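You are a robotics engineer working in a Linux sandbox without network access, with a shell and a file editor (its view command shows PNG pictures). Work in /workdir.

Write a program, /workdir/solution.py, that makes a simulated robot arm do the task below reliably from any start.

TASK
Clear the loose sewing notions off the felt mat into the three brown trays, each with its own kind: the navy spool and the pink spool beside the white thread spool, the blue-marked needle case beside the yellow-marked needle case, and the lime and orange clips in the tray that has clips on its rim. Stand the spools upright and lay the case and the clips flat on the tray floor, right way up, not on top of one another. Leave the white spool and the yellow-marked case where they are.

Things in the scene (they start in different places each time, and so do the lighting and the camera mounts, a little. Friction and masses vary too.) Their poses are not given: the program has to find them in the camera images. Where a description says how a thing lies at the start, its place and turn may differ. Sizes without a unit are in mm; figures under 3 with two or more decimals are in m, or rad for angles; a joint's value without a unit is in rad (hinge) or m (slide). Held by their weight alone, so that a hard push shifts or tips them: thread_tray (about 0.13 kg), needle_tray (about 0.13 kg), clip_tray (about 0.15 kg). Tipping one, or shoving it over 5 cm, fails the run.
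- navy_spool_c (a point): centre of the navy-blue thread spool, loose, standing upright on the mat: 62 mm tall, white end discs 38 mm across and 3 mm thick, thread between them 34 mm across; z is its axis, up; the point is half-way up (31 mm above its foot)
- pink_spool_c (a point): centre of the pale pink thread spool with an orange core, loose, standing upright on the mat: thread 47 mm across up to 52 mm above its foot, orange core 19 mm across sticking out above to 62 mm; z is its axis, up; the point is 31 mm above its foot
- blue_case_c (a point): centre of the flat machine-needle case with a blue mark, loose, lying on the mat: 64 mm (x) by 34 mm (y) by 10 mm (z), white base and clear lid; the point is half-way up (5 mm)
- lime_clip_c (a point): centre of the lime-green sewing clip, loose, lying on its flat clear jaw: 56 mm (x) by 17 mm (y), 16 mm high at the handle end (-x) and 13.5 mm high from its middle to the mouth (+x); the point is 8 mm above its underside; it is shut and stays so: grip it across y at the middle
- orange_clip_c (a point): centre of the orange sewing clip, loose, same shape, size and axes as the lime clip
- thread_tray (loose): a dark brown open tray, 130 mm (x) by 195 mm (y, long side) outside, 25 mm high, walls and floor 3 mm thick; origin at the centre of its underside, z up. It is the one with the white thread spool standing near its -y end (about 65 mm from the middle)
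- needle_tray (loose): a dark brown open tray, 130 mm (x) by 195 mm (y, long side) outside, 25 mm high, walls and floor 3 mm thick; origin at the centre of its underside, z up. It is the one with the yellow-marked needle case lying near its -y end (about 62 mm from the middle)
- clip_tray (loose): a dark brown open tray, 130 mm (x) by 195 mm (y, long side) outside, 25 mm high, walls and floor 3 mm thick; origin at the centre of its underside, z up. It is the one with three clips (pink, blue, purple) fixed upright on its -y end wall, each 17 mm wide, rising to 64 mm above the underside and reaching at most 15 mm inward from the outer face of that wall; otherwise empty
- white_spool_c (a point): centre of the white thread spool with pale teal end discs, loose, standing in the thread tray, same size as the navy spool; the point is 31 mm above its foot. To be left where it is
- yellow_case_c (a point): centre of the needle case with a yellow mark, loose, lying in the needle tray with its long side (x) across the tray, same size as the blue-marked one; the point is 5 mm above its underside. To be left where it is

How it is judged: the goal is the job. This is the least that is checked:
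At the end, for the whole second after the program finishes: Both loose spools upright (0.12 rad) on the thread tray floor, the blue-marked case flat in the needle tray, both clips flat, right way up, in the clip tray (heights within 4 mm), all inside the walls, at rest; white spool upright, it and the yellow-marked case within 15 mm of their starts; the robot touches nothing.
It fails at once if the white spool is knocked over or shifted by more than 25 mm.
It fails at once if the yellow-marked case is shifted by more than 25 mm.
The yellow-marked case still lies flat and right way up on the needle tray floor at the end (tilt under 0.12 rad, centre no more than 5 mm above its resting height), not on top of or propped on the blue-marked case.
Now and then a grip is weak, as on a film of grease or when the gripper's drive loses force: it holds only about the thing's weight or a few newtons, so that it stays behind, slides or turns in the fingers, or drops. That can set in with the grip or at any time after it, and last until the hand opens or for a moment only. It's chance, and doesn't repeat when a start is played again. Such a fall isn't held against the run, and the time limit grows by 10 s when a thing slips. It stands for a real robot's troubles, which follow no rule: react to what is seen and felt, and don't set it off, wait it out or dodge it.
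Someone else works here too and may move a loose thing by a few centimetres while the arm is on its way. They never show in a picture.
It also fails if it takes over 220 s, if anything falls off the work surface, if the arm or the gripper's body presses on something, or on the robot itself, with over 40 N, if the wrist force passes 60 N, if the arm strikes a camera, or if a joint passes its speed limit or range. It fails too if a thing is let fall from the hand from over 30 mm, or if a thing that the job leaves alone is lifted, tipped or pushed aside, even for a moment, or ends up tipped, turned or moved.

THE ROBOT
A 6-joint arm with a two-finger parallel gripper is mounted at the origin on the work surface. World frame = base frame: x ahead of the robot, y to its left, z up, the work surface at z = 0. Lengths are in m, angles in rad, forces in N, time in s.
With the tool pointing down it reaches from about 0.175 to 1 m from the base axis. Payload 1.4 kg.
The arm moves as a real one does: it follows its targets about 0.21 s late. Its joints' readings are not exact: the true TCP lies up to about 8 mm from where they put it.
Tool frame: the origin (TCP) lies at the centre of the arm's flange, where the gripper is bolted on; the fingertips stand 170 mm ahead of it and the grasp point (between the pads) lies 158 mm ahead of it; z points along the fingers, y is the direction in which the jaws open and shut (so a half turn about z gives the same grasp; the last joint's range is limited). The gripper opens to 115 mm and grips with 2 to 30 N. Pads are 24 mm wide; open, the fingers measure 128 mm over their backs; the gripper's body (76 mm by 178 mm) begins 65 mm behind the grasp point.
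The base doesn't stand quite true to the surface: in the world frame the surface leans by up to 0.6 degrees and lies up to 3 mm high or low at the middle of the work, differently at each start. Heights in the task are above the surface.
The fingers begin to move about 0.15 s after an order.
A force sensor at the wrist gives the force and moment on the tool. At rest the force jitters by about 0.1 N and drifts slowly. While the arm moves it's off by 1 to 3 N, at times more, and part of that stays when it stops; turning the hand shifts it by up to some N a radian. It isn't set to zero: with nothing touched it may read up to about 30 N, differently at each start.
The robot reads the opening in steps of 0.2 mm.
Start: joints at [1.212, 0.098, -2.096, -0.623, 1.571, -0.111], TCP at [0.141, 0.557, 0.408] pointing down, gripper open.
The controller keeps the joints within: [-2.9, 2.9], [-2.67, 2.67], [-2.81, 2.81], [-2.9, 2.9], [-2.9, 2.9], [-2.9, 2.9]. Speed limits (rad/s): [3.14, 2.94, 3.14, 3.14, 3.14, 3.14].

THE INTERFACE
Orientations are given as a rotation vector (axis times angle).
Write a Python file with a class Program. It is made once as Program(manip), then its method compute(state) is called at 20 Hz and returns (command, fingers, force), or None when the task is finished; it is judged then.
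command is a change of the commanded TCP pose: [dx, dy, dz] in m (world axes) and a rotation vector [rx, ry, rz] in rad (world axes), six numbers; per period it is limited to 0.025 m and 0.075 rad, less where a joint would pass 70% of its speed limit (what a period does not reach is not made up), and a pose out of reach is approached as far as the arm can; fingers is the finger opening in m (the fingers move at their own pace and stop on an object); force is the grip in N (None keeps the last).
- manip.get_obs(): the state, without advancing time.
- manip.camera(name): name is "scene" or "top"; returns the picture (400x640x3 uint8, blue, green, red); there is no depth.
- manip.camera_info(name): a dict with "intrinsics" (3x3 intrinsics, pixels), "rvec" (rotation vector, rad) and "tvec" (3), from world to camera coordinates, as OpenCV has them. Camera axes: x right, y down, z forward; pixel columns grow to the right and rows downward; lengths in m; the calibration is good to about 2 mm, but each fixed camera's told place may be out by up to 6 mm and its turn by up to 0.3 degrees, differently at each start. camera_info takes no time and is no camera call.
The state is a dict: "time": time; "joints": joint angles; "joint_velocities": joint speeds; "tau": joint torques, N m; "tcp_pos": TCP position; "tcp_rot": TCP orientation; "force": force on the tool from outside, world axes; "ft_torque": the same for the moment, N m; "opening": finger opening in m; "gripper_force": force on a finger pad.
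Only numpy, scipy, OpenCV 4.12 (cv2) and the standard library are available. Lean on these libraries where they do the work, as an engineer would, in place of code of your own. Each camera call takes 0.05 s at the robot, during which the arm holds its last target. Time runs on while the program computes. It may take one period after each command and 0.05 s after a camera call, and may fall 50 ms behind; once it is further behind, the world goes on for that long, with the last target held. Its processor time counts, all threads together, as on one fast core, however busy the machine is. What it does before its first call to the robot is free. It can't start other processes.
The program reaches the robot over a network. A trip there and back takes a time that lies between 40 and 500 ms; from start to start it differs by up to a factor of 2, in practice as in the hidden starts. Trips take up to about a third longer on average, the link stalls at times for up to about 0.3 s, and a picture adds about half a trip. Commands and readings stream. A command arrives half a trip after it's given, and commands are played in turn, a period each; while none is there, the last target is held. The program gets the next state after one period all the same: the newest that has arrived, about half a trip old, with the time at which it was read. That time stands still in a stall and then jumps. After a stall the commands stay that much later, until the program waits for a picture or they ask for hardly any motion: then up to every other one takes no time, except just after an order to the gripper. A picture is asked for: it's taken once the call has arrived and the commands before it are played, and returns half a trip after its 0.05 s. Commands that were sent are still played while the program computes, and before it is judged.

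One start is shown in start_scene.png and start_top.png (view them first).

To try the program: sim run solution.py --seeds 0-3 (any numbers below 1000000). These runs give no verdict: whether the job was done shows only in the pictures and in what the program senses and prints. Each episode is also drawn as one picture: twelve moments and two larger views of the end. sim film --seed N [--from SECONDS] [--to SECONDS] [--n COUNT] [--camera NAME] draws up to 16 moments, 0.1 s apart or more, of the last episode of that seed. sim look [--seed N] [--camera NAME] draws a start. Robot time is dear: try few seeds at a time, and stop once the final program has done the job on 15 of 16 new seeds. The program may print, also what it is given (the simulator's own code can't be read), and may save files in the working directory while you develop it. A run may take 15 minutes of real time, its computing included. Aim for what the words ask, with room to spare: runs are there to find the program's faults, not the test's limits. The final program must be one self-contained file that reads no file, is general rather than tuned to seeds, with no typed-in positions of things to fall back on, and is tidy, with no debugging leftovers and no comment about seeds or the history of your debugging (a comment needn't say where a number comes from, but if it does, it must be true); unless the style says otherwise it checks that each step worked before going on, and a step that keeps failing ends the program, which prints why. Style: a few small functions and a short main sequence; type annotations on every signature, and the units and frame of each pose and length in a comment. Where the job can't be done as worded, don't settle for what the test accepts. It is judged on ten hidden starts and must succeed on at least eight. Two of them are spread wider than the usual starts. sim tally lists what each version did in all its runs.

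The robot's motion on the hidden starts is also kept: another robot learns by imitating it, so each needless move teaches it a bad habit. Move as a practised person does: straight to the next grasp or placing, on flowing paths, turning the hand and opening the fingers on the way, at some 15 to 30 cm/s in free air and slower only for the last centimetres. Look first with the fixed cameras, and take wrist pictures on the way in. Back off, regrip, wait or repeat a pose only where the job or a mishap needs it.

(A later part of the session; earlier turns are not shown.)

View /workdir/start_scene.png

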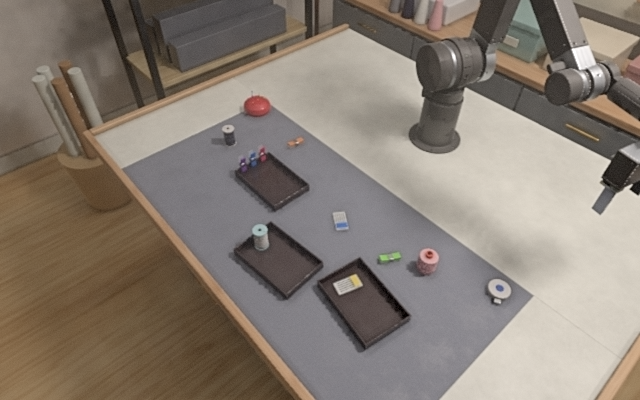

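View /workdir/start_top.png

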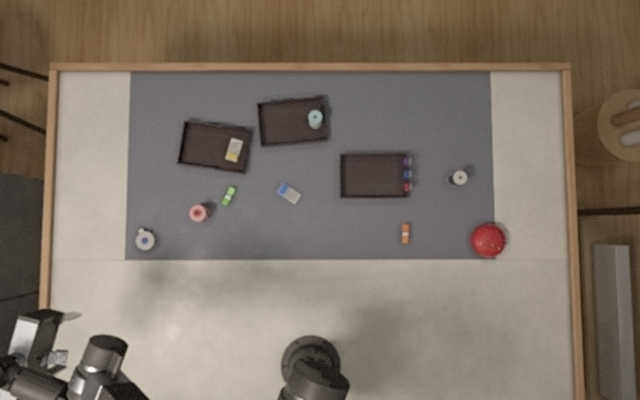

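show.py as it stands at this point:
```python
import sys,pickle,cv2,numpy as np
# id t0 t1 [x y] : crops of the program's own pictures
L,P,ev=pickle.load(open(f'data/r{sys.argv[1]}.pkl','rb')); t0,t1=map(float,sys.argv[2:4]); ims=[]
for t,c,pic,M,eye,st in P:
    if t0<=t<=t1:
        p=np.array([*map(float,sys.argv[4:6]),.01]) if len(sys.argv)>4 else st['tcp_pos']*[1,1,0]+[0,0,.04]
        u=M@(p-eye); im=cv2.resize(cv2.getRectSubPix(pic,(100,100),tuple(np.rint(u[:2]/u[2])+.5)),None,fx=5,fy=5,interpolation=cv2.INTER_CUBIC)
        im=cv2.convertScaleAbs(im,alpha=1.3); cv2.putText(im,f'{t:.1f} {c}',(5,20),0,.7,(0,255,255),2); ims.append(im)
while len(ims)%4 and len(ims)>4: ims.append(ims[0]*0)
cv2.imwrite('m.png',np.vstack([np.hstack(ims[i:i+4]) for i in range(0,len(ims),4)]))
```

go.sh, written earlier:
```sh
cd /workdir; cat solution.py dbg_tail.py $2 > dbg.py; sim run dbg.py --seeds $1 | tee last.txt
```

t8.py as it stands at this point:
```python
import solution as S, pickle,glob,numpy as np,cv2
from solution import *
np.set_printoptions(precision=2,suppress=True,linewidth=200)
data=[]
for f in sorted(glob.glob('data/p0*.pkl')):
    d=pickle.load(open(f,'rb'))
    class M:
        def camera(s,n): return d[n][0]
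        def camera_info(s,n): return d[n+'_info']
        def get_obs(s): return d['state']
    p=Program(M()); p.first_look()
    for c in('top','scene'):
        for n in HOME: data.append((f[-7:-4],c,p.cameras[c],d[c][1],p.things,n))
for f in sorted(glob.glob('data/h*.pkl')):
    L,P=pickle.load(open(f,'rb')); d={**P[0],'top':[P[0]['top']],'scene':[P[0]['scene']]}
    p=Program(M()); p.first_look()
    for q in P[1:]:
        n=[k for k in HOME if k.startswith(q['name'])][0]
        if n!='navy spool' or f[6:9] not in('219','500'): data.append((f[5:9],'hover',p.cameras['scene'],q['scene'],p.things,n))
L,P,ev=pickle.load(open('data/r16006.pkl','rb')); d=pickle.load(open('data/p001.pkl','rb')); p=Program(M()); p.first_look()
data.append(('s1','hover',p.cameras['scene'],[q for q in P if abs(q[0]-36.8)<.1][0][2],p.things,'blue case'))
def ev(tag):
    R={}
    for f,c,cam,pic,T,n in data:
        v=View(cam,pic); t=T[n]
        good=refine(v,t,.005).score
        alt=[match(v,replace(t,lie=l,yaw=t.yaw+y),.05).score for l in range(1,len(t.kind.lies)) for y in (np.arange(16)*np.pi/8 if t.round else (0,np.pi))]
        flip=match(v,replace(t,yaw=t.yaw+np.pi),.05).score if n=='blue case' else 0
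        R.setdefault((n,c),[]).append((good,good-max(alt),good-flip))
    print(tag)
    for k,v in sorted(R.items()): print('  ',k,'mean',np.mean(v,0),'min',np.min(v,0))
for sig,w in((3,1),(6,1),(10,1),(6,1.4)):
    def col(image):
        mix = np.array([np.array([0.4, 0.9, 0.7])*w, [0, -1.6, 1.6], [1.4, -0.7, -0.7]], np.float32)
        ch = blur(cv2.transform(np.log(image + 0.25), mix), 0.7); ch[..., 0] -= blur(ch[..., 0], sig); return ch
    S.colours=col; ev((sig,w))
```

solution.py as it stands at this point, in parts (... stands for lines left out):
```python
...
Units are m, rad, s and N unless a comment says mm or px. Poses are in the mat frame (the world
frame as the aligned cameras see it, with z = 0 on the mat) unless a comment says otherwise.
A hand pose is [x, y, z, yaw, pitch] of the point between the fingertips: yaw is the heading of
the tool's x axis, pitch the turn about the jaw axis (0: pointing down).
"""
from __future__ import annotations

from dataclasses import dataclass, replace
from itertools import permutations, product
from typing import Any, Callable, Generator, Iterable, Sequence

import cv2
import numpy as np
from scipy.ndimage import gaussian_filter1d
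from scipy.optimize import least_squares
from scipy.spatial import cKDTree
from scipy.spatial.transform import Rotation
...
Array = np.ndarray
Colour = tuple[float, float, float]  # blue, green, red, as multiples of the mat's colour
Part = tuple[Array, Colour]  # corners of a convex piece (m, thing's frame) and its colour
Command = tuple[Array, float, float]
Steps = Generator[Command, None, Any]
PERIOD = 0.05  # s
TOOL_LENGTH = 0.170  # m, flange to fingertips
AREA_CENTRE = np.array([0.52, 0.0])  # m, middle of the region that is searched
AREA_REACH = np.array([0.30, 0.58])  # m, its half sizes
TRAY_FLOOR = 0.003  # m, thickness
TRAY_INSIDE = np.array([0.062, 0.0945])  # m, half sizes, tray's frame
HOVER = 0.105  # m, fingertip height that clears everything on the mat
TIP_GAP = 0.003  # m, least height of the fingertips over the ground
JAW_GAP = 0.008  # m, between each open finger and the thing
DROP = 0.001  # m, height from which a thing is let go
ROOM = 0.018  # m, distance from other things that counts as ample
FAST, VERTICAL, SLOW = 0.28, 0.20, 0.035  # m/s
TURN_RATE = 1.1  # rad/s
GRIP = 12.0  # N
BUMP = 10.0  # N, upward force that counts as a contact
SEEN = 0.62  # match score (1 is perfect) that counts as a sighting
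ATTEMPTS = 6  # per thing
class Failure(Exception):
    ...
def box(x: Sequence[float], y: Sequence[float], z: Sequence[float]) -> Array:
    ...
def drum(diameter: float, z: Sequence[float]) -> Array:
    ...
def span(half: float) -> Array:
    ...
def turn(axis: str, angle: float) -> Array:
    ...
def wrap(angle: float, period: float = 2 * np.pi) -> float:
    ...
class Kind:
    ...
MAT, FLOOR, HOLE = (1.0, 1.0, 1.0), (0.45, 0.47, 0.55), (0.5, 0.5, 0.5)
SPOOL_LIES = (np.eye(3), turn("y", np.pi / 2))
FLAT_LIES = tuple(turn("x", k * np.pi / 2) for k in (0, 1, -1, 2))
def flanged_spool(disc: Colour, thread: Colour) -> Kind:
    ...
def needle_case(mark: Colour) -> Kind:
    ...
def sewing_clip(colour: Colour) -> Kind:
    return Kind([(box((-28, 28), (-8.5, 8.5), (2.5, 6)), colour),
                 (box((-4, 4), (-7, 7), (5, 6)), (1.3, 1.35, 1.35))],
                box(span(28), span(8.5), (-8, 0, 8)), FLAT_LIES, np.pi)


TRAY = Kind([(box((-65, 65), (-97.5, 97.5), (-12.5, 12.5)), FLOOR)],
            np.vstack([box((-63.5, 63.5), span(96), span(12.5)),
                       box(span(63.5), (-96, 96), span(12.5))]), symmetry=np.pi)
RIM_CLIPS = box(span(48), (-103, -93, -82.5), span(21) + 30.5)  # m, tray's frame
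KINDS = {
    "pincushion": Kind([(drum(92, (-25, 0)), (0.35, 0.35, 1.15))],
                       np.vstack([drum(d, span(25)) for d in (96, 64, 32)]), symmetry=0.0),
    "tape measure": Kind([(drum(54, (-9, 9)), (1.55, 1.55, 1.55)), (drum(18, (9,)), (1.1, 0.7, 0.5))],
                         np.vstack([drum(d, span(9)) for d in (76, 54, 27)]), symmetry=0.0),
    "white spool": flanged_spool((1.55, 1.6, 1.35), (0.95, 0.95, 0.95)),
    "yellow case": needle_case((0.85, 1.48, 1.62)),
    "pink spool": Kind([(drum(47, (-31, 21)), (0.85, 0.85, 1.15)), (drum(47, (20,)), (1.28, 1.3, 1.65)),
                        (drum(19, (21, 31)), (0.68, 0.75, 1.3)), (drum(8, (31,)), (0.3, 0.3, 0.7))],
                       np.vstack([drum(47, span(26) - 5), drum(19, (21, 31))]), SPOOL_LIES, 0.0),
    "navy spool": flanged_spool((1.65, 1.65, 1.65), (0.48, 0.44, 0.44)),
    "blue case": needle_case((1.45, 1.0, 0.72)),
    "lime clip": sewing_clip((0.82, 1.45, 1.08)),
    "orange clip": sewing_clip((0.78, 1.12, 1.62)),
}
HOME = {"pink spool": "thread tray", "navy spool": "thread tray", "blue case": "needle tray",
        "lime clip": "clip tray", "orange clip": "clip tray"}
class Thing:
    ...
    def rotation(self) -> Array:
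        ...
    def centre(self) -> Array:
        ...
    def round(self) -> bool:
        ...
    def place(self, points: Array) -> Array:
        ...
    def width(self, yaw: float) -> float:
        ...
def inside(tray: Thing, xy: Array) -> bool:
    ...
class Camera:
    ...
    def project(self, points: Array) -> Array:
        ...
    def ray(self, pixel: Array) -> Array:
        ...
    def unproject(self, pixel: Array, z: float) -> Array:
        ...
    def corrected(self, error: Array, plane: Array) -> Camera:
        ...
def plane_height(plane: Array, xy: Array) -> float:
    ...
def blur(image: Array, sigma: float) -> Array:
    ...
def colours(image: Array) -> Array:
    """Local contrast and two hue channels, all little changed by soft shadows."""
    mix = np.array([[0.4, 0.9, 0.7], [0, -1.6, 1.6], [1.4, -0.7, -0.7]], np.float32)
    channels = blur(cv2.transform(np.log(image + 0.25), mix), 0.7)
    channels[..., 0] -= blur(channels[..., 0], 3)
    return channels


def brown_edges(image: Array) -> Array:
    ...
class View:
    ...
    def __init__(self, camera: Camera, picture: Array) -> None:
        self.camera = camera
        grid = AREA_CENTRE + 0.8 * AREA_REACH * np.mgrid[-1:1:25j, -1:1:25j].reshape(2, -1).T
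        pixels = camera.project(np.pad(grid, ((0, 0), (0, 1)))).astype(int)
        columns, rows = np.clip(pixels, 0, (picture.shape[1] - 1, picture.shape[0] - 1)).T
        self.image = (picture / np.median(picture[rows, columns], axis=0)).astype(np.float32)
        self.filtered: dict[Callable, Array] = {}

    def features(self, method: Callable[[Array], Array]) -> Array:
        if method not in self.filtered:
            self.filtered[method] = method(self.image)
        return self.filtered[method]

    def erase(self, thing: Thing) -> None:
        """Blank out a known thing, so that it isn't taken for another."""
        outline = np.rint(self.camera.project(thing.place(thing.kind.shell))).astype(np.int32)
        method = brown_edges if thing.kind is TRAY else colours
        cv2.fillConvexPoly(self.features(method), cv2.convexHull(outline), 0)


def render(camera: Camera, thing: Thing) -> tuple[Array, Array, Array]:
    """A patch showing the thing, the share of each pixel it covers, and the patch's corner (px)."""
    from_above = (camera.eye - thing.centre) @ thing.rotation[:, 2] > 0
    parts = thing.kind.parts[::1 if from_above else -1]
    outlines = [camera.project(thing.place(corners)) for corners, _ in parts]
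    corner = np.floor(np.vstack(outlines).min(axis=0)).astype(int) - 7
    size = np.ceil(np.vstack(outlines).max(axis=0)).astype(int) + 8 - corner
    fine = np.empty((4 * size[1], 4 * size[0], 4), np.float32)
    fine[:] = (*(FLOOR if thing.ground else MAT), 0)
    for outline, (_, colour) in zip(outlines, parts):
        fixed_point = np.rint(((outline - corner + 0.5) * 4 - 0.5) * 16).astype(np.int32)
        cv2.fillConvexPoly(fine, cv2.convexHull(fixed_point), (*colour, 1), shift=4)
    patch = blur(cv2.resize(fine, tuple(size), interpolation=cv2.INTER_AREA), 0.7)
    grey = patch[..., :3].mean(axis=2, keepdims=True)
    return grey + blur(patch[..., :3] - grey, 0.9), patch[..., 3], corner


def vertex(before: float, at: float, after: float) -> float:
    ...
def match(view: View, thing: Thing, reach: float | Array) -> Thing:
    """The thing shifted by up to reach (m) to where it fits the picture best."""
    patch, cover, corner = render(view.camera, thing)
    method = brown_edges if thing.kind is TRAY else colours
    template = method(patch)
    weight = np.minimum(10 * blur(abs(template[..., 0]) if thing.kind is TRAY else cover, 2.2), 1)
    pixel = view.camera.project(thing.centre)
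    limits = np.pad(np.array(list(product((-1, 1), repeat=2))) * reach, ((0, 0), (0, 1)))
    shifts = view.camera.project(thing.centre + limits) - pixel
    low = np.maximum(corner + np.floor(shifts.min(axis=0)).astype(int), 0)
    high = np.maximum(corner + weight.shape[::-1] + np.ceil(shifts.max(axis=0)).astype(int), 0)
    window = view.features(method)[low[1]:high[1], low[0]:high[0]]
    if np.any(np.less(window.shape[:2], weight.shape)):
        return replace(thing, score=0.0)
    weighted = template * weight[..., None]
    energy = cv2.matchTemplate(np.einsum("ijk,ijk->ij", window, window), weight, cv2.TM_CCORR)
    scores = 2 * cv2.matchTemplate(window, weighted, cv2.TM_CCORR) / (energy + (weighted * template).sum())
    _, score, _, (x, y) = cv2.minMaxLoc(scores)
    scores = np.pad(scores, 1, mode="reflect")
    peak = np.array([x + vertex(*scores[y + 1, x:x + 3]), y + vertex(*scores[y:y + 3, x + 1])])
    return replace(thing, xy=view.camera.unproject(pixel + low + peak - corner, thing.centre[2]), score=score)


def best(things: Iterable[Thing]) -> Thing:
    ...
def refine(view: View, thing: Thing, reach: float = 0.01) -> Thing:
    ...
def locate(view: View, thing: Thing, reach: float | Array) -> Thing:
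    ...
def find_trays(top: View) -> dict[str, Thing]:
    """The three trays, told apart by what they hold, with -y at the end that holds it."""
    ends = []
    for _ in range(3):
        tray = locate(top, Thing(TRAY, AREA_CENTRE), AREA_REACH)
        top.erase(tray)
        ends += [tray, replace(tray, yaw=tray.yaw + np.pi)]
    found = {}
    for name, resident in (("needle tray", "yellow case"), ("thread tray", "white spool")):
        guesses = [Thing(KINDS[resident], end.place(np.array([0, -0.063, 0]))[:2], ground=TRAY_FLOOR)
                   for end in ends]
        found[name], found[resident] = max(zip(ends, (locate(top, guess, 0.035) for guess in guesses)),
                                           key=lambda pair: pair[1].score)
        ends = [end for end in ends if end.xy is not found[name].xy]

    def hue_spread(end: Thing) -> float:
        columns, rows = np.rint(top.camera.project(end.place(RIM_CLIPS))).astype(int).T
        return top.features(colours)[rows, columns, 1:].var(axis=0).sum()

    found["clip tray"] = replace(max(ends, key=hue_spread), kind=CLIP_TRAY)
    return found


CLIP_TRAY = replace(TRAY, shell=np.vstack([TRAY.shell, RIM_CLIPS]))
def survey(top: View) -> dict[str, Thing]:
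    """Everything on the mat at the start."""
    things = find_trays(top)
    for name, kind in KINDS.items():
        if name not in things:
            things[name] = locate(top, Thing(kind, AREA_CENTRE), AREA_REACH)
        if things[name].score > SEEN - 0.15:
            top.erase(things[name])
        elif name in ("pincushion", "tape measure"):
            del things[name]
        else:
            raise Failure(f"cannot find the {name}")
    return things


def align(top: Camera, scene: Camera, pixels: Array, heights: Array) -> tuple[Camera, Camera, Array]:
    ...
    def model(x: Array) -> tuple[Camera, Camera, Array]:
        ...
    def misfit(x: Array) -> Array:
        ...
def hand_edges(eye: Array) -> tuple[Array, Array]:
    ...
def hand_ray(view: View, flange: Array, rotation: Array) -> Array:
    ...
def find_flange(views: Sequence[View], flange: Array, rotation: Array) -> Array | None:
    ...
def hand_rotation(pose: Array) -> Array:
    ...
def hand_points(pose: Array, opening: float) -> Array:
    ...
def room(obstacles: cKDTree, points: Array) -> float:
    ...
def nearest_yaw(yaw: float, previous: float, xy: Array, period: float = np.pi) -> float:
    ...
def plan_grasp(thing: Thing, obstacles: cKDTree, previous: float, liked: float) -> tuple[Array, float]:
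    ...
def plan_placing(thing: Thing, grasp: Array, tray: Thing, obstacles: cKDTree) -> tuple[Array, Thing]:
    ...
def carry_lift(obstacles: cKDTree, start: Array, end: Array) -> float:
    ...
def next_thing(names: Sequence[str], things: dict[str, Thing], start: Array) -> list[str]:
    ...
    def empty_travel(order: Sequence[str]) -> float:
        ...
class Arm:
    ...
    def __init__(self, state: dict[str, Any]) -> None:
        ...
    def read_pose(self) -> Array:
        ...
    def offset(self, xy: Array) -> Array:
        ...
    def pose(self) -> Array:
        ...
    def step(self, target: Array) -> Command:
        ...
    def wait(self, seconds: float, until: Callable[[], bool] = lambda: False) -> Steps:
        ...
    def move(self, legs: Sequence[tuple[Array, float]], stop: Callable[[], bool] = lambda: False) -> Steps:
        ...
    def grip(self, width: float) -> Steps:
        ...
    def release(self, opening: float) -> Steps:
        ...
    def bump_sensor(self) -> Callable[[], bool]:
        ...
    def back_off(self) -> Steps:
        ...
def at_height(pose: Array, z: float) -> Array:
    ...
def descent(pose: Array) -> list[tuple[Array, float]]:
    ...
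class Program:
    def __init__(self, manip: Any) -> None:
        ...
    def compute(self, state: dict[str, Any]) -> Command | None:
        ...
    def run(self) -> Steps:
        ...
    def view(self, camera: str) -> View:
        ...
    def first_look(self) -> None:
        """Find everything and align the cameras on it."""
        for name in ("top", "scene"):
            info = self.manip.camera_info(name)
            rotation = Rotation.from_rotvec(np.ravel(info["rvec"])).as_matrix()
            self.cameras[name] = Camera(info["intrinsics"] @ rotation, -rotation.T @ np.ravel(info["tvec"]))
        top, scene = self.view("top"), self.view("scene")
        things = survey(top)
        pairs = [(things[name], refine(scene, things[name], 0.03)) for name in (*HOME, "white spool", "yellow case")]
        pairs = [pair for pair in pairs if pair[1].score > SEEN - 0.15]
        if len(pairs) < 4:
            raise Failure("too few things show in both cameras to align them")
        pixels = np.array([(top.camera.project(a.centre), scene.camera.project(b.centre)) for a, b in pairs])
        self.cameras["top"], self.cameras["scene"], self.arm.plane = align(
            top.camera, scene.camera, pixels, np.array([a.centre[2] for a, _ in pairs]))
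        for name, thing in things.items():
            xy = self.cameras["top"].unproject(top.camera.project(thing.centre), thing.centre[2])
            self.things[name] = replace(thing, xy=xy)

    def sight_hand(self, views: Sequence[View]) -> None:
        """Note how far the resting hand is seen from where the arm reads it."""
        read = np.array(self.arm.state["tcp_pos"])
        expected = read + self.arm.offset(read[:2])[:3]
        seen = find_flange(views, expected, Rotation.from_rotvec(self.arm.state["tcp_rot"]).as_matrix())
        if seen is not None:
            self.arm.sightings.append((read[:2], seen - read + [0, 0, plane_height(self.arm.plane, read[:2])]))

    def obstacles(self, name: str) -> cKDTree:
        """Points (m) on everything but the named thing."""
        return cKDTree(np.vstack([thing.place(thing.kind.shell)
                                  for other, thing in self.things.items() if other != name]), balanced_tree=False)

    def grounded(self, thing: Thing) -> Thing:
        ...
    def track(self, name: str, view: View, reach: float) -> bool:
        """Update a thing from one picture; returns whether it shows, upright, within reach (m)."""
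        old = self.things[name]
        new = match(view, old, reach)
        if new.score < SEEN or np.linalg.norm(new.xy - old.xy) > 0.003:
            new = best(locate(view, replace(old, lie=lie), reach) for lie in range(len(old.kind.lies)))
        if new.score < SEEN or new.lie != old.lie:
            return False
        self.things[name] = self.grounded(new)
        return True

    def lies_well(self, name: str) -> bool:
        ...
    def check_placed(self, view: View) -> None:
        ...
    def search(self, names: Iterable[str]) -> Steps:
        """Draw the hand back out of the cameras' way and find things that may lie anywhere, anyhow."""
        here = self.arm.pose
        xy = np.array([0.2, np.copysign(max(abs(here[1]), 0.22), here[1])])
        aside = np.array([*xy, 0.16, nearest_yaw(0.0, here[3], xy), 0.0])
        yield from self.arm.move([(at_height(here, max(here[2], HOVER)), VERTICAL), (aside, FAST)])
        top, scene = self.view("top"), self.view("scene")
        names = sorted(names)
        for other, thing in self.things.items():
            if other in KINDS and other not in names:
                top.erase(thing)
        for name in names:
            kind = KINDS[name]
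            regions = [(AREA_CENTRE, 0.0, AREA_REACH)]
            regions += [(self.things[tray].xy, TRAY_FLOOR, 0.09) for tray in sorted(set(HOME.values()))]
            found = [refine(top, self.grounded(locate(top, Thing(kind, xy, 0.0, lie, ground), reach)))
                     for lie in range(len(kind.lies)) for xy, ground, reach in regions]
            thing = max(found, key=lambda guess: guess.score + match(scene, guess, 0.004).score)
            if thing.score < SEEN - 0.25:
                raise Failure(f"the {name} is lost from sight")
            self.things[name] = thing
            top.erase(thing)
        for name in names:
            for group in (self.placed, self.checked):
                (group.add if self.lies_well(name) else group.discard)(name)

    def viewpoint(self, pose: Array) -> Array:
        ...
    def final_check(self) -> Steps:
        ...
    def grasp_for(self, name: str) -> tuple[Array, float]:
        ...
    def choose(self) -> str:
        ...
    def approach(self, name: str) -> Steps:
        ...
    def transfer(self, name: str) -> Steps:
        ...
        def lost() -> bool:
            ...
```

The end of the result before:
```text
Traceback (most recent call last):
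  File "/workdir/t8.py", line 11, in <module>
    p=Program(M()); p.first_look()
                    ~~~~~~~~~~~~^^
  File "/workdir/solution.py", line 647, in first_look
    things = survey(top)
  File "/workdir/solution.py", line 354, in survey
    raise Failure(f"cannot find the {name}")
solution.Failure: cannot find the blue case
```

```bash
cd /workdir; wc solution.py; python3 - <<'E'
s=open('solution.py').read()
a=s.index('    "tape measure": Kind'); b=s.index('    "white spool": fl')
tm=s[a:b]; s=s[:a]+s[b:]
s=s.replace('(0.78, 1.12, 1.62)),\n','(0.78, 1.12, 1.62)),\n'+tm)
open('solution.py','w').write(s)
s=open('t8.py').read().replace("    for c in('top','scene'):\n        for n","    print({n:(round(t.score,2),t.xy) for n,t in p.things.items() if n[:3] in('tap','pin')})\n    for c in('top','scene'):\n        for n")
open('t8.py','w').write(s)
E
python3 t8.py
```

```text
  806  4819 39485 solution.py
{'pincushion': (0.96, array([ 0.3 , -0.49])), 'pink spool': (0.95, array([ 0.41, -0.18]))}
{'pincushion': (0.96, array([ 0.3 , -0.53])), 'pink spool': (0.94, array([ 0.55, -0.16])), 'tape measure': (0.78, array([0.34, 0.48]))}
{'pincushion': (0.96, array([ 0.36, -0.52])), 'pink spool': (0.96, array([0.42, 0.03]))}
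{'pincushion': (0.96, array([ 0.31, -0.52])), 'pink spool': (0.94, array([ 0.4 , -0.37])), 'tape measure': (0.59, array([0.3 , 0.54]))}
{'pincushion': (0.96, array([ 0.36, -0.52])), 'pink spool': (0.94, array([ 0.4 , -0.19])), 'tape measure': (0.73, array([0.36, 0.51]))}
{'pincushion': (0.96, array([ 0.31, -0.52])), 'pink spool': (0.95, array([ 0.56, -0.08])), 'tape measure': (0.65, array([0.33, 0.5 ]))}
{'pincushion': (0.93, array([ 0.3, -0.5])), 'pink spool': (0.95, array([0.4 , 0.44])), 'tape measure': (0.66, array([0.32, 0.5 ]))}
{'pincushion': (0.87, array([ 0.3 , -0.53])), 'pink spool': (0.96, array([ 0.5 , -0.05])), 'tape measure': (0.69, array([0.31, 0.48]))}
{'pincushion': (0.95, array([ 0.34, -0.54])), 'pink spool': (0.95, array([0.48, 0.27])), 'tape measure': (0.58, array([0.36, 0.5 ]))}
{'pincushion': (0.96, array([ 0.33, -0.5 ])), 'pink spool': (0.95, array([0.41, 0.25])), 'tape measure': (0.67, array([0.33, 0.52]))}
{'pincushion': (0.95, array([ 0.29, -0.49])), 'pink spool': (0.97, array([0.49, 0.17])), 'tape measure': (0.77, array([0.35, 0.51]))}
{'pincushion': (0.93, array([ 0.31, -0.53])), 'pink spool': (0.95, array([0.38, 0.24])), 'tape measure': (0.81, array([0.31, 0.48]))}
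{'pincushion': (0.95, array([ 0.31, -0.56])), 'pink spool': (0.95, array([ 0.49, -0.07])), 'tape measure': (0.79, array([0.35, 0.48]))}
{'pincushion': (0.91, array([ 0.37, -0.5 ])), 'pink spool': (0.84, array([0.42, 0.39])), 'tape measure': (0.47, array([0.32, 0.49]))}
{'pincushion': (0.95, array([ 0.35, -0.54])), 'pink spool': (0.94, array([ 0.42, -0.11])), 'tape measure': (0.77, array([0.32, 0.51]))}
{'pincushion': (0.85, array([ 0.32, -0.55])), 'pink spool': (0.93, array([0.49, 0.05])), 'tape measure': (0.79, array([0.3 , 0.47]))}
(3, 1)
   ('blue case', 'hover') mean [0.85 0.35 0.11] min [0.75 0.21 0.04]
   ('blue case', 'scene') mean [0.84 0.28 0.16] min [ 0.52 -0.16  0.04]
   ('blue case', 'top') mean [0.91 0.44 0.16] min [0.79 0.17 0.13]
   ('lime clip', 'hover') mean [0.8  0.04 0.8 ] min [0.69 0.01 0.69]
   ('lime clip', 'scene') mean [0.8  0.03 0.8 ] min [ 0.64 -0.03  0.64]
   ('lime clip', 'top') mean [0.87 0.04 0.87] min [0.77 0.01 0.77]
   ('navy spool', 'hover') mean [0.85 0.29 0.85] min [0.81 0.22 0.81]
   ('navy spool', 'scene') mean [0.87 0.33 0.87] min [0.74 0.18 0.74]
   ('navy spool', 'top') mean [0.87 0.37 0.87] min [0.8  0.23 0.8 ]
   ('orange clip', 'hover') mean [0.88 0.01 0.88] min [ 0.85 -0.03  0.85]
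   ('orange clip', 'scene') mean [0.87 0.02 0.87] min [ 0.69 -0.03  0.69]
   ('orange clip', 'top') mean [0.9  0.04 0.9 ] min [0.75 0.02 0.75]
   ('pink spool', 'hover') mean [0.91 0.13 0.91] min [0.89 0.09 0.89]
   ('pink spool', 'scene') mean [0.91 0.15 0.91] min [0.82 0.11 0.82]
   ('pink spool', 'top') mean [0.94 0.24 0.94] min [0.84 0.18 0.84]
(6, 1)
   ('blue case', 'hover') mean [0.86 0.26 0.28] min [0.81 0.14 0.24]
   ('blue case', 'scene') mean [0.85 0.22 0.3 ] min [ 0.61 -0.18  0.14]
   ('blue case', 'top') mean [0.92 0.35 0.34] min [0.81 0.14 0.3 ]
   ('lime clip', 'hover') mean [0.75 0.03 0.75] min [0.61 0.   0.61]
   ('lime clip', 'scene') mean [0.75 0.02 0.75] min [ 0.58 -0.05  0.58]
   ('lime clip', 'top') mean [0.83 0.04 0.83] min [0.7 0.  0.7]
   ('navy spool', 'hover') mean [0.87 0.16 0.87] min [0.83 0.07 0.83]
   ('navy spool', 'scene') mean [0.92 0.21 0.92] min [0.8  0.09 0.8 ]
   ('navy spool', 'top') mean [0.89 0.25 0.89] min [0.85 0.1  0.85]
   ('orange clip', 'hover') mean [ 0.83 -0.    0.83] min [ 0.78 -0.04  0.78]
   ('orange clip', 'scene') mean [0.82 0.01 0.82] min [ 0.63 -0.04  0.63]
   ('orange clip', 'top') mean [0.87 0.04 0.87] min [0.69 0.02 0.69]
   ('pink spool', 'hover') mean [0.83 0.16 0.83] min [0.79 0.12 0.79]
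   ('pink spool', 'scene') mean [0.86 0.21 0.86] min [0.77 0.15 0.77]
   ('pink spool', 'top') mean [0.9  0.32 0.9 ] min [0.76 0.25 0.76]
(10, 1)
   ('blue case', 'hover') mean [0.88 0.2  0.34] min [0.83 0.1  0.25]
   ('blue case', 'scene') mean [0.86 0.18 0.31] min [ 0.69 -0.15  0.12]
   ('blue case', 'top') mean [0.93 0.27 0.3 ] min [0.85 0.1  0.23]
   ('lime clip', 'hover') mean [0.73 0.02 0.73] min [ 0.59 -0.01  0.59]
   ('lime clip', 'scene') mean [0.74 0.02 0.74] min [ 0.56 -0.05  0.56]
   ('lime clip', 'top') mean [0.81 0.03 0.81] min [ 0.66 -0.    0.66]
   ('navy spool', 'hover') mean [0.88 0.09 0.88] min [0.83 0.03 0.83]
   ('navy spool', 'scene') mean [0.92 0.15 0.92] min [0.82 0.06 0.82]
   ('navy spool', 'top') mean [0.89 0.21 0.89] min [0.81 0.01 0.81]
   ('orange clip', 'hover') mean [ 0.79 -0.01  0.79] min [ 0.76 -0.05  0.76]
   ('orange clip', 'scene') mean [0.79 0.   0.79] min [ 0.6  -0.04  0.6 ]
   ('orange clip', 'top') mean [0.86 0.04 0.86] min [0.68 0.01 0.68]
   ('pink spool', 'hover') mean [0.78 0.14 0.78] min [0.73 0.09 0.73]
   ('pink spool', 'scene') mean [0.82 0.2  0.82] min [0.71 0.08 0.71]
   ('pink spool', 'top') mean [0.87 0.34 0.87] min [0.68 0.24 0.68]
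(6, 1.4)
   ('blue case', 'hover') mean [0.84 0.21 0.31] min [0.79 0.1  0.22]
   ('blue case', 'scene') mean [0.84 0.19 0.29] min [ 0.64 -0.17  0.1 ]
   ('blue case', 'top') mean [0.91 0.27 0.27] min [0.8  0.06 0.17]
   ('lime clip', 'hover') mean [0.67 0.02 0.67] min [ 0.52 -0.    0.52]
   ('lime clip', 'scene') mean [0.68 0.02 0.68] min [ 0.52 -0.06  0.52]
   ('lime clip', 'top') mean [0.77 0.04 0.77] min [ 0.62 -0.    0.62]
   ('navy spool', 'hover') mean [0.88 0.16 0.88] min [0.83 0.07 0.83]
   ('navy spool', 'scene') mean [0.92 0.21 0.92] min [0.82 0.09 0.82]
   ('navy spool', 'top') mean [0.89 0.25 0.89] min [0.86 0.1  0.86]
   ('orange clip', 'hover') mean [ 0.75 -0.01  0.75] min [ 0.71 -0.06  0.71]
   ('orange clip', 'scene') mean [0.75 0.   0.75] min [ 0.56 -0.07  0.56]
   ('orange clip', 'top') mean [0.82 0.04 0.82] min [0.6  0.01 0.6 ]
   ('pink spool', 'hover') mean [0.76 0.19 0.76] min [0.7  0.15 0.7 ]
   ('pink spool', 'scene') mean [0.81 0.22 0.81] min [0.7  0.08 0.7 ]
   ('pink spool', 'top') mean [0.88 0.4  0.88] min [0.72 0.25 0.72]
```

```bash
cd /workdir; python3 - <<'E'
s=open('solution.py').read()
def rep(a,b):
    global s
    assert s.count(a)==1,(s.count(a),a); s=s.replace(a,b)
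rep("blur(channels[..., 0], 3)","blur(channels[..., 0], 5)")
rep("from dataclasses","from copy import copy\nfrom dataclasses")
a=s.index("    def erase(self"); b=s.index("def render(")
s=s[:a]+'''    def without(self, things: Iterable[Thing]) -> View:
        """The same view with known things left out, so that they aren't taken for others."""
        view = copy(self)
        view.usable = self.usable.copy()
        for thing in things:
            outline = cv2.convexHull(np.rint(self.camera.project(thing.place(thing.kind.shell))).astype(np.int32))
            cv2.fillConvexPoly(view.usable, outline, 0)
            cv2.polylines(view.usable, [outline], True, 0, 2)
        return view


'''+s[b:]
rep("        self.filtered: dict","        self.usable = np.ones(picture.shape[:2], np.float32)\n        self.filtered: dict")
a=s.index("    window = view.features"); b=s.index("    _, score, _, (x, y)")
s=s[:a]+'''    region = np.s_[low[1]:high[1], low[0]:high[0]]
    usable = view.usable[region]
    if np.any(np.less(usable.shape, weight.shape)):
        return replace(thing, score=0.0)
    window = view.features(method)[region] * usable[..., None]
    weighted = template * weight[..., None]
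    common, found, expected = (cv2.matchTemplate(image, kernel, cv2.TM_CCORR) for image, kernel in (
        (window, weighted), (np.einsum("ijk,ijk->ij", window, window), weight),
        (0.4 + 0.6 * usable, (weighted * template).sum(axis=2))))
    scores = 2 * common / (found + expected)
'''+s[b:]
rep('''    ends = []
    for _ in range(3):
        tray = locate(top, Thing(TRAY, AREA_CENTRE), AREA_REACH)
        top.erase(tray)
''','''    ends: list[Thing] = []
    for _ in range(3):
        tray = locate(top.without(ends), Thing(TRAY, AREA_CENTRE), AREA_REACH)
''')
rep("            top.erase(things[name])","            top = top.without([things[name]])")
rep('''        old = self.things[name]
        new = match(view, old, reach)
        if new.score < SEEN or np.linalg.norm(new.xy - old.xy) > 0.003:
            new = best(locate(view, replace(old, lie=lie), reach) for lie in range(len(old.kind.lies)))
        if new.score < SEEN or new.lie != old.lie:
            return False
''','''        old = self.things[name]
        view = view.without(self.others([name]))
        new = match(view, old, reach)
        if new.score < SEEN or np.linalg.norm(new.xy - old.xy) > 0.003:
            new = locate(view, old, reach)
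        if new.score < SEEN:
            return False
''')
rep('''    def obstacles(self''','''    def others(self, names: Iterable[str]) -> list[Thing]:
        """All but the trays and the named things."""
        return [thing for name, thing in self.things.items() if name in KINDS and name not in names]

    def obstacles(self''')
rep('''        top, scene = self.view("top"), self.view("scene")
        names = sorted(names)
        for other, thing in self.things.items():
            if other in KINDS and other not in names:
                top.erase(thing)
''','''        names = sorted(names)
        top, scene = (self.view(camera).without(self.others(names)) for camera in ("top", "scene"))
''')
rep("            top.erase(thing)\n","            top = top.without([thing])\n")
rep('''        pairs = [(things[name], refine(scene, things[name], 0.03))''','''        pairs = [(things[name], refine(scene, things[name], 0.03))''')
rep("JAW_GAP = 0.008","JAW_GAP = 0.010")
open('solution.py','w').write(s)
s=open('t8.py').read()
s=s[:s.index('for sig,w')].replace("v=View(cam,pic); t=T[n]","v=View(cam,pic).without([t for k,t in T.items() if k!=n and k in KINDS]); t=T[n]")+"ev('')\n"
open('t8.py','w').write(s)
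E
python3 t8.py | cut -c1-200| tail -32; bash go.sh 1-8
```

```text
{'pincushion': (0.95, array([ 0.3 , -0.49])), 'pink spool': (0.93, array([ 0.41, -0.18])), 'tape measure': (0.49, array([0.29, 0.5 ]))}
{'pincushion': (0.96, array([ 0.3 , -0.53])), 'pink spool': (0.92, array([ 0.55, -0.16])), 'tape measure': (0.76, array([0.34, 0.48]))}
{'pincushion': (0.95, array([ 0.36, -0.52])), 'pink spool': (0.93, array([0.42, 0.03]))}
{'pincushion': (0.95, array([ 0.31, -0.52])), 'pink spool': (0.91, array([ 0.4 , -0.37])), 'tape measure': (0.57, array([0.3 , 0.54]))}
{'pincushion': (0.95, array([ 0.36, -0.52])), 'pink spool': (0.91, array([ 0.4 , -0.19])), 'tape measure': (0.72, array([0.36, 0.51]))}
{'pincushion': (0.95, array([ 0.31, -0.52])), 'pink spool': (0.92, array([ 0.56, -0.08])), 'tape measure': (0.63, array([0.33, 0.5 ]))}
{'pincushion': (0.91, array([ 0.3, -0.5])), 'pink spool': (0.93, array([0.4 , 0.44])), 'tape measure': (0.67, array([0.32, 0.5 ]))}
{'pincushion': (0.87, array([ 0.29, -0.53])), 'pink spool': (0.95, array([ 0.5 , -0.05])), 'tape measure': (0.68, array([0.31, 0.48]))}
{'pincushion': (0.94, array([ 0.34, -0.54])), 'pink spool': (0.91, array([0.48, 0.27])), 'tape measure': (0.58, array([0.36, 0.5 ]))}
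{'pincushion': (0.95, array([ 0.33, -0.5 ])), 'pink spool': (0.93, array([0.41, 0.25])), 'tape measure': (0.66, array([0.33, 0.52]))}
{'pincushion': (0.94, array([ 0.29, -0.49])), 'pink spool': (0.95, array([0.49, 0.17])), 'tape measure': (0.75, array([0.35, 0.51]))}
{'pincushion': (0.91, array([ 0.31, -0.53])), 'pink spool': (0.93, array([0.38, 0.24])), 'tape measure': (0.8, array([0.31, 0.48]))}
{'pincushion': (0.94, array([ 0.31, -0.56])), 'pink spool': (0.93, array([ 0.49, -0.07])), 'tape measure': (0.8, array([0.35, 0.48]))}
{'pincushion': (0.9, array([ 0.37, -0.5 ])), 'pink spool': (0.79, array([0.42, 0.39])), 'tape measure': (0.49, array([0.32, 0.49]))}
{'pincushion': (0.94, array([ 0.35, -0.54])), 'pink spool': (0.91, array([ 0.42, -0.11])), 'tape measure': (0.74, array([0.32, 0.51]))}
{'pincushion': (0.85, array([ 0.32, -0.54])), 'pink spool': (0.9, array([0.49, 0.05])), 'tape measure': (0.76, array([0.3 , 0.47]))}

   ('blue case', 'hover') mean [0.85 0.29 0.24] min [0.78 0.15 0.19]
   ('blue case', 'scene') mean [0.85 0.24 0.27] min [ 0.58 -0.19  0.16]
   ('blue case', 'top') mean [0.91 0.39 0.29] min [0.8  0.18 0.26]
   ('lime clip', 'hover') mean [0.76 0.03 0.76] min [0.62 0.01 0.62]
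   ('lime clip', 'scene') mean [0.77 0.02 0.77] min [ 0.59 -0.05  0.59]
   ('lime clip', 'top') mean [0.84 0.04 0.84] min [0.71 0.   0.71]
   ('navy spool', 'hover') mean [0.87 0.2  0.87] min [0.83 0.1  0.83]
   ('navy spool', 'scene') mean [0.91 0.24 0.91] min [0.79 0.1  0.79]
   ('navy spool', 'top') mean [0.88 0.27 0.88] min [0.85 0.14 0.85]
   ('orange clip', 'hover') mean [0.84 0.   0.84] min [ 0.79 -0.04  0.79]
   ('orange clip', 'scene') mean [0.83 0.01 0.83] min [ 0.64 -0.04  0.64]
   ('orange clip', 'top') mean [0.87 0.04 0.87] min [0.7  0.02 0.7 ]
   ('pink spool', 'hover') mean [0.85 0.15 0.85] min [0.82 0.13 0.82]
   ('pink spool', 'scene') mean [0.88 0.2  0.88] min [0.79 0.14 0.79]
   ('pink spool', 'top') mean [0.92 0.31 0.92] min [0.79 0.25 0.79]
seed 1: ran (45.97 s, 2.11 s of it while the program computed)
  peaks (forces smoothed over 0.04 s; joint_speed as a share of its limit): {'wrist_N': 6.78, 'joint_speed': 0.48}
  printed:
    All five things are in their trays.
    id 16006
seed 2: stopped at 31.11 s: the force at the wrist passed 60 N (31.11 s, 1.89 s of it while the program computed)
  peaks (forces smoothed over 0.04 s; joint_speed as a share of its limit): {'wrist_N': 66.35, 'joint_speed': 0.32}; upsets: ['navy_spool was moved 19 mm at 9.6 s']
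seed 3: stopped at 56.05 s: the force at the wrist passed 60 N (56.05 s, 2.5 s of it while the program computed)
  peaks (forces smoothed over 0.04 s; joint_speed as a share of its limit): {'wrist_N': 60.77, 'joint_speed': 0.43}; upsets: ['navy_spool was moved 25 mm at 19.1 s']
seed 4: stopped at 45.65 s: the force at the wrist passed 60 N (45.65 s, 2.51 s of it while the program computed)
  peaks (forces smoothed over 0.04 s; joint_speed as a share of its limit): {'wrist_N': 62.39, 'joint_speed': 0.46}
seed 5: ran (79.16 s, 6.46 s of it while the program computed)
  peaks (forces smoothed over 0.04 s; joint_speed as a share of its limit): {'wrist_N': 23.46, 'joint_speed': 0.45}
  printed:
    The orange clip slipped out of the fingers.
    No firm hold on the blue case.
    No firm hold on the blue case.
    No firm hold on the blue case.
    No firm hold on the blue case.
    No firm hold on the blue case.
    Giving up: the blue case is not in its tray after 6 attempts.
    id 24595
seed 6: stopped at 26.13 s: the force at the wrist passed 60 N (26.13 s, 1.81 s of it while the program computed)
  peaks (forces smoothed over 0.04 s; joint_speed as a share of its limit): {'wrist_N': 63.4, 'joint_speed': 0.21}
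seed 7: stopped at 42.26 s: the force at the wrist passed 60 N (42.26 s, 1.82 s of it while the program computed)
  peaks (forces smoothed over 0.04 s; joint_speed as a share of its limit): {'wrist_N': 63.09, 'joint_speed': 0.36}
seed 8: ran (67.73 s, 12.42 s of it while the program computed)
  peaks (forces smoothed over 0.04 s; joint_speed as a share of its limit): {'wrist_N': 8.76, 'joint_speed': 0.45}; upsets: ['navy_spool was moved 16 mm at 12.8 s']
  printed:
    Giving up: the blue case is not in its tray after 6 attempts.
    id 2173
seed 1 drawn, picture: /workdir/pics/film_32_1.png
seed 2 drawn, picture: /workdir/pics/film_32_2.png
seed 3 drawn, picture: /workdir/pics/film_32_3.png
seed 4 drawn, picture: /workdir/pics/film_32_4.png
seed 5 drawn, picture: /workdir/pics/film_32_5.png
seed 6 drawn, picture: /workdir/pics/film_32_6.png
seed 7 drawn, picture: /workdir/pics/film_32_7.png
seed 8 drawn, picture: /workdir/pics/film_32_8.png
8 run
```

```bash
cd /workdir; cat data/r24595.txt data/r2173.txt; sim film --seed 2 --from 28 --to 31.1 --n 12; sim film --seed 6 --from 22 --to 26.1 --n 12;  python3 show.py 2173 0 80 0.45 -0.4
```

View /workdir/pics/film_32_2.png

View /workdir/pics/film_32_6.png

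```text
0.7 first {'needle tray': 0.73, 'yellow case': 0.97, 'thread tray': 0.95, 'white spool': 0.91, 'clip tray': 0.96, 'pincushion': 0.95, 'pink spool': 0.94, 'navy spool': 0.88, 'blue case': 0.94, 'lime clip': 0.8, 'orange clip': 0.83} [0.     0.0011 0.0045]
5.2 hand [-1.1863 -1.0552 -4.484 ] [0.3762 0.6802 0.8719]
5.2 track orange clip scene 0.07 True 0.78 [-0.2 -0. ] 0.0
5.2 transfer orange clip
8.0 SEARCH ['orange clip']
10.3   found orange clip [0.3949 0.2596] lie 0 yaw 0.75 0.0 0.82 False
10.3   done orange clip False
14.5 track pink spool scene 0.07 True 0.88 [1.3 0.4] 0.0
14.5 transfer pink spool
19.4   done pink spool True
21.4 track pink spool scene 0.012 True 0.86 [-0.   0.5] 0.0
21.4 track orange clip scene 0.07 True 0.81 [-0.4 -0.2] 0.0
21.4 transfer orange clip
26.6   done orange clip True
29.6 hand [ 0.3387 -0.6467 -3.2128] [0.5672 0.3077 0.8511]
29.6 track orange clip top 0.012 True 0.96 [-0.7  3.5] -0.01
29.6 track lime clip scene 0.07 True 0.82 [-1.   1.3] 0.0
29.6 transfer lime clip
33.8   done lime clip True
36.1 track lime clip scene 0.012 True 0.92 [2.4 3.4] -0.03
36.1 track blue case scene 0.07 True 0.9 [-1.  -0.8] 0.0
36.1 transfer blue case
40.6   done blue case True
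42.7 track blue case scene 0.012 False 0.9 [0. 0.] 0.0
42.7 track navy spool scene 0.07 True 0.92 [ 1.1 -1.1] 0.0
42.7 transfer navy spool
48.7   done navy spool True
50.2 track blue case scene 0.012 False 0.9 [0. 0.] 0.0
50.2 track navy spool scene 0.012 True 0.67 [-2.4  0.5] 0.0
50.7 track blue case top 0.012 False 0.9 [0. 0.] 0.0
50.7 SEARCH ['blue case']
53.1   found blue case [ 0.4422 -0.5542] lie 3 yaw -0.02 0.0 0.65 False
59.9 hand [-0.5092  0.632  -5.9195] [13.5469  8.1447 16.072 ]
59.9 track blue case scene 0.07 True 0.66 [3.4 2.9] 0.04
59.9 transfer blue case
62.3   done blue case False
63.9 track blue case scene 0.07 True 0.66 [-0.4  0.9] 0.0
63.9 transfer blue case
66.2   done blue case False
67.7 track blue case scene 0.07 True 0.67 [ 0.1 -0.4] 0.0
67.7 transfer blue case
70.0   done blue case False
71.6 track blue case scene 0.07 True 0.66 [-0.1  0.8] 0.0
71.6 transfer blue case
73.8   done blue case False
75.3 track blue case scene 0.07 True 0.66 [ 0.2 -1. ] 0.0
75.3 transfer blue case
77.6   done blue case False
77.6 end
0.6 first {'needle tray': 0.98, 'yellow case': 0.92, 'thread tray': 0.9, 'white spool': 0.84, 'clip tray': 0.84, 'pincushion': 0.91, 'pink spool': 0.93, 'navy spool': 0.85, 'blue case': 0.93, 'lime clip': 0.8, 'orange clip': 0.82, 'tape measure': 0.66} [-0.0011 -0.0011 -0.0045]
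5.2 hand [ 0.2574 -2.0104 -7.3389] [0.4511 0.4267 0.9237]
5.2 track pink spool scene 0.07 True 0.89 [1.  0.9] 0.0
5.2 transfer pink spool
11.1   done pink spool True
14.3 hand [-0.878  -5.354  -6.1806] [0.583  0.5742 0.8972]
14.3 track pink spool top 0.012 True 0.94 [-1.6 -1.6] 0.0
14.3 track navy spool scene 0.07 True 0.81 [ 8.7 13.6] 0.0
14.3 transfer navy spool
19.5   done navy spool True
21.9 track navy spool scene 0.012 False 0.81 [0. 0.] 0.0
21.9 track orange clip scene 0.07 True 0.63 [1.1 1.3] 0.1
21.9 transfer orange clip
27.5   done orange clip True
30.3 hand [ 3.5812 -1.2167 -3.4359] [0.5637 0.2359 0.8574]
30.3 track navy spool top 0.012 False 0.81 [0. 0.] 0.0
30.3 track orange clip top 0.012 True 0.97 [-3.1 -0.6] 0.01
30.3 track navy spool scene 0.012 False 0.81 [0. 0.] 0.0
30.3 track blue case scene 0.07 False 0.93 [0. 0.] 0.0
30.3 SEARCH ['blue case']
32.9   found blue case [0.4869 0.008 ] lie 0 yaw 5.61 0.0 0.94 False
36.6 track navy spool scene 0.012 False 0.81 [0. 0.] 0.0
36.6 track blue case scene 0.07 False 0.94 [0. 0.] 0.0
36.6 SEARCH ['blue case']
39.1   found blue case [0.4868 0.008 ] lie 0 yaw 5.61 0.0 0.94 False
42.9 track navy spool scene 0.012 False 0.81 [0. 0.] 0.0
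42.9 track blue case scene 0.07 False 0.94 [0. 0.] 0.0
42.9 SEARCH ['blue case']
45.5   found blue case [0.4869 0.0079] lie 0 yaw 5.61 0.0 0.93 False
49.2 track navy spool scene 0.012 False 0.81 [0. 0.] 0.0
49.2 track blue case scene 0.07 False 0.93 [0. 0.] 0.0
49.2 SEARCH ['blue case']
51.8   found blue case [0.4867 0.008 ] lie 0 yaw 5.61 0.0 0.93 False
55.7 track navy spool scene 0.012 False 0.81 [0. 0.] 0.0
55.7 track blue case scene 0.07 False 0.93 [0. 0.] 0.0
55.7 SEARCH ['blue case']
58.3   found blue case [0.4868 0.008 ] lie 0 yaw 5.62 0.0 0.93 False
62.1 track navy spool scene 0.012 False 0.81 [0. 0.] 0.0
62.1 track blue case scene 0.07 False 0.93 [0. 0.] 0.0
62.1 SEARCH ['blue case']
64.7   found blue case [0.4868 0.0079] lie 0 yaw 5.62 0.0 0.94 False
64.7 end
picture: /workdir/pics/part_0_2.png
picture: /workdir/pics/part_1_6.png
```

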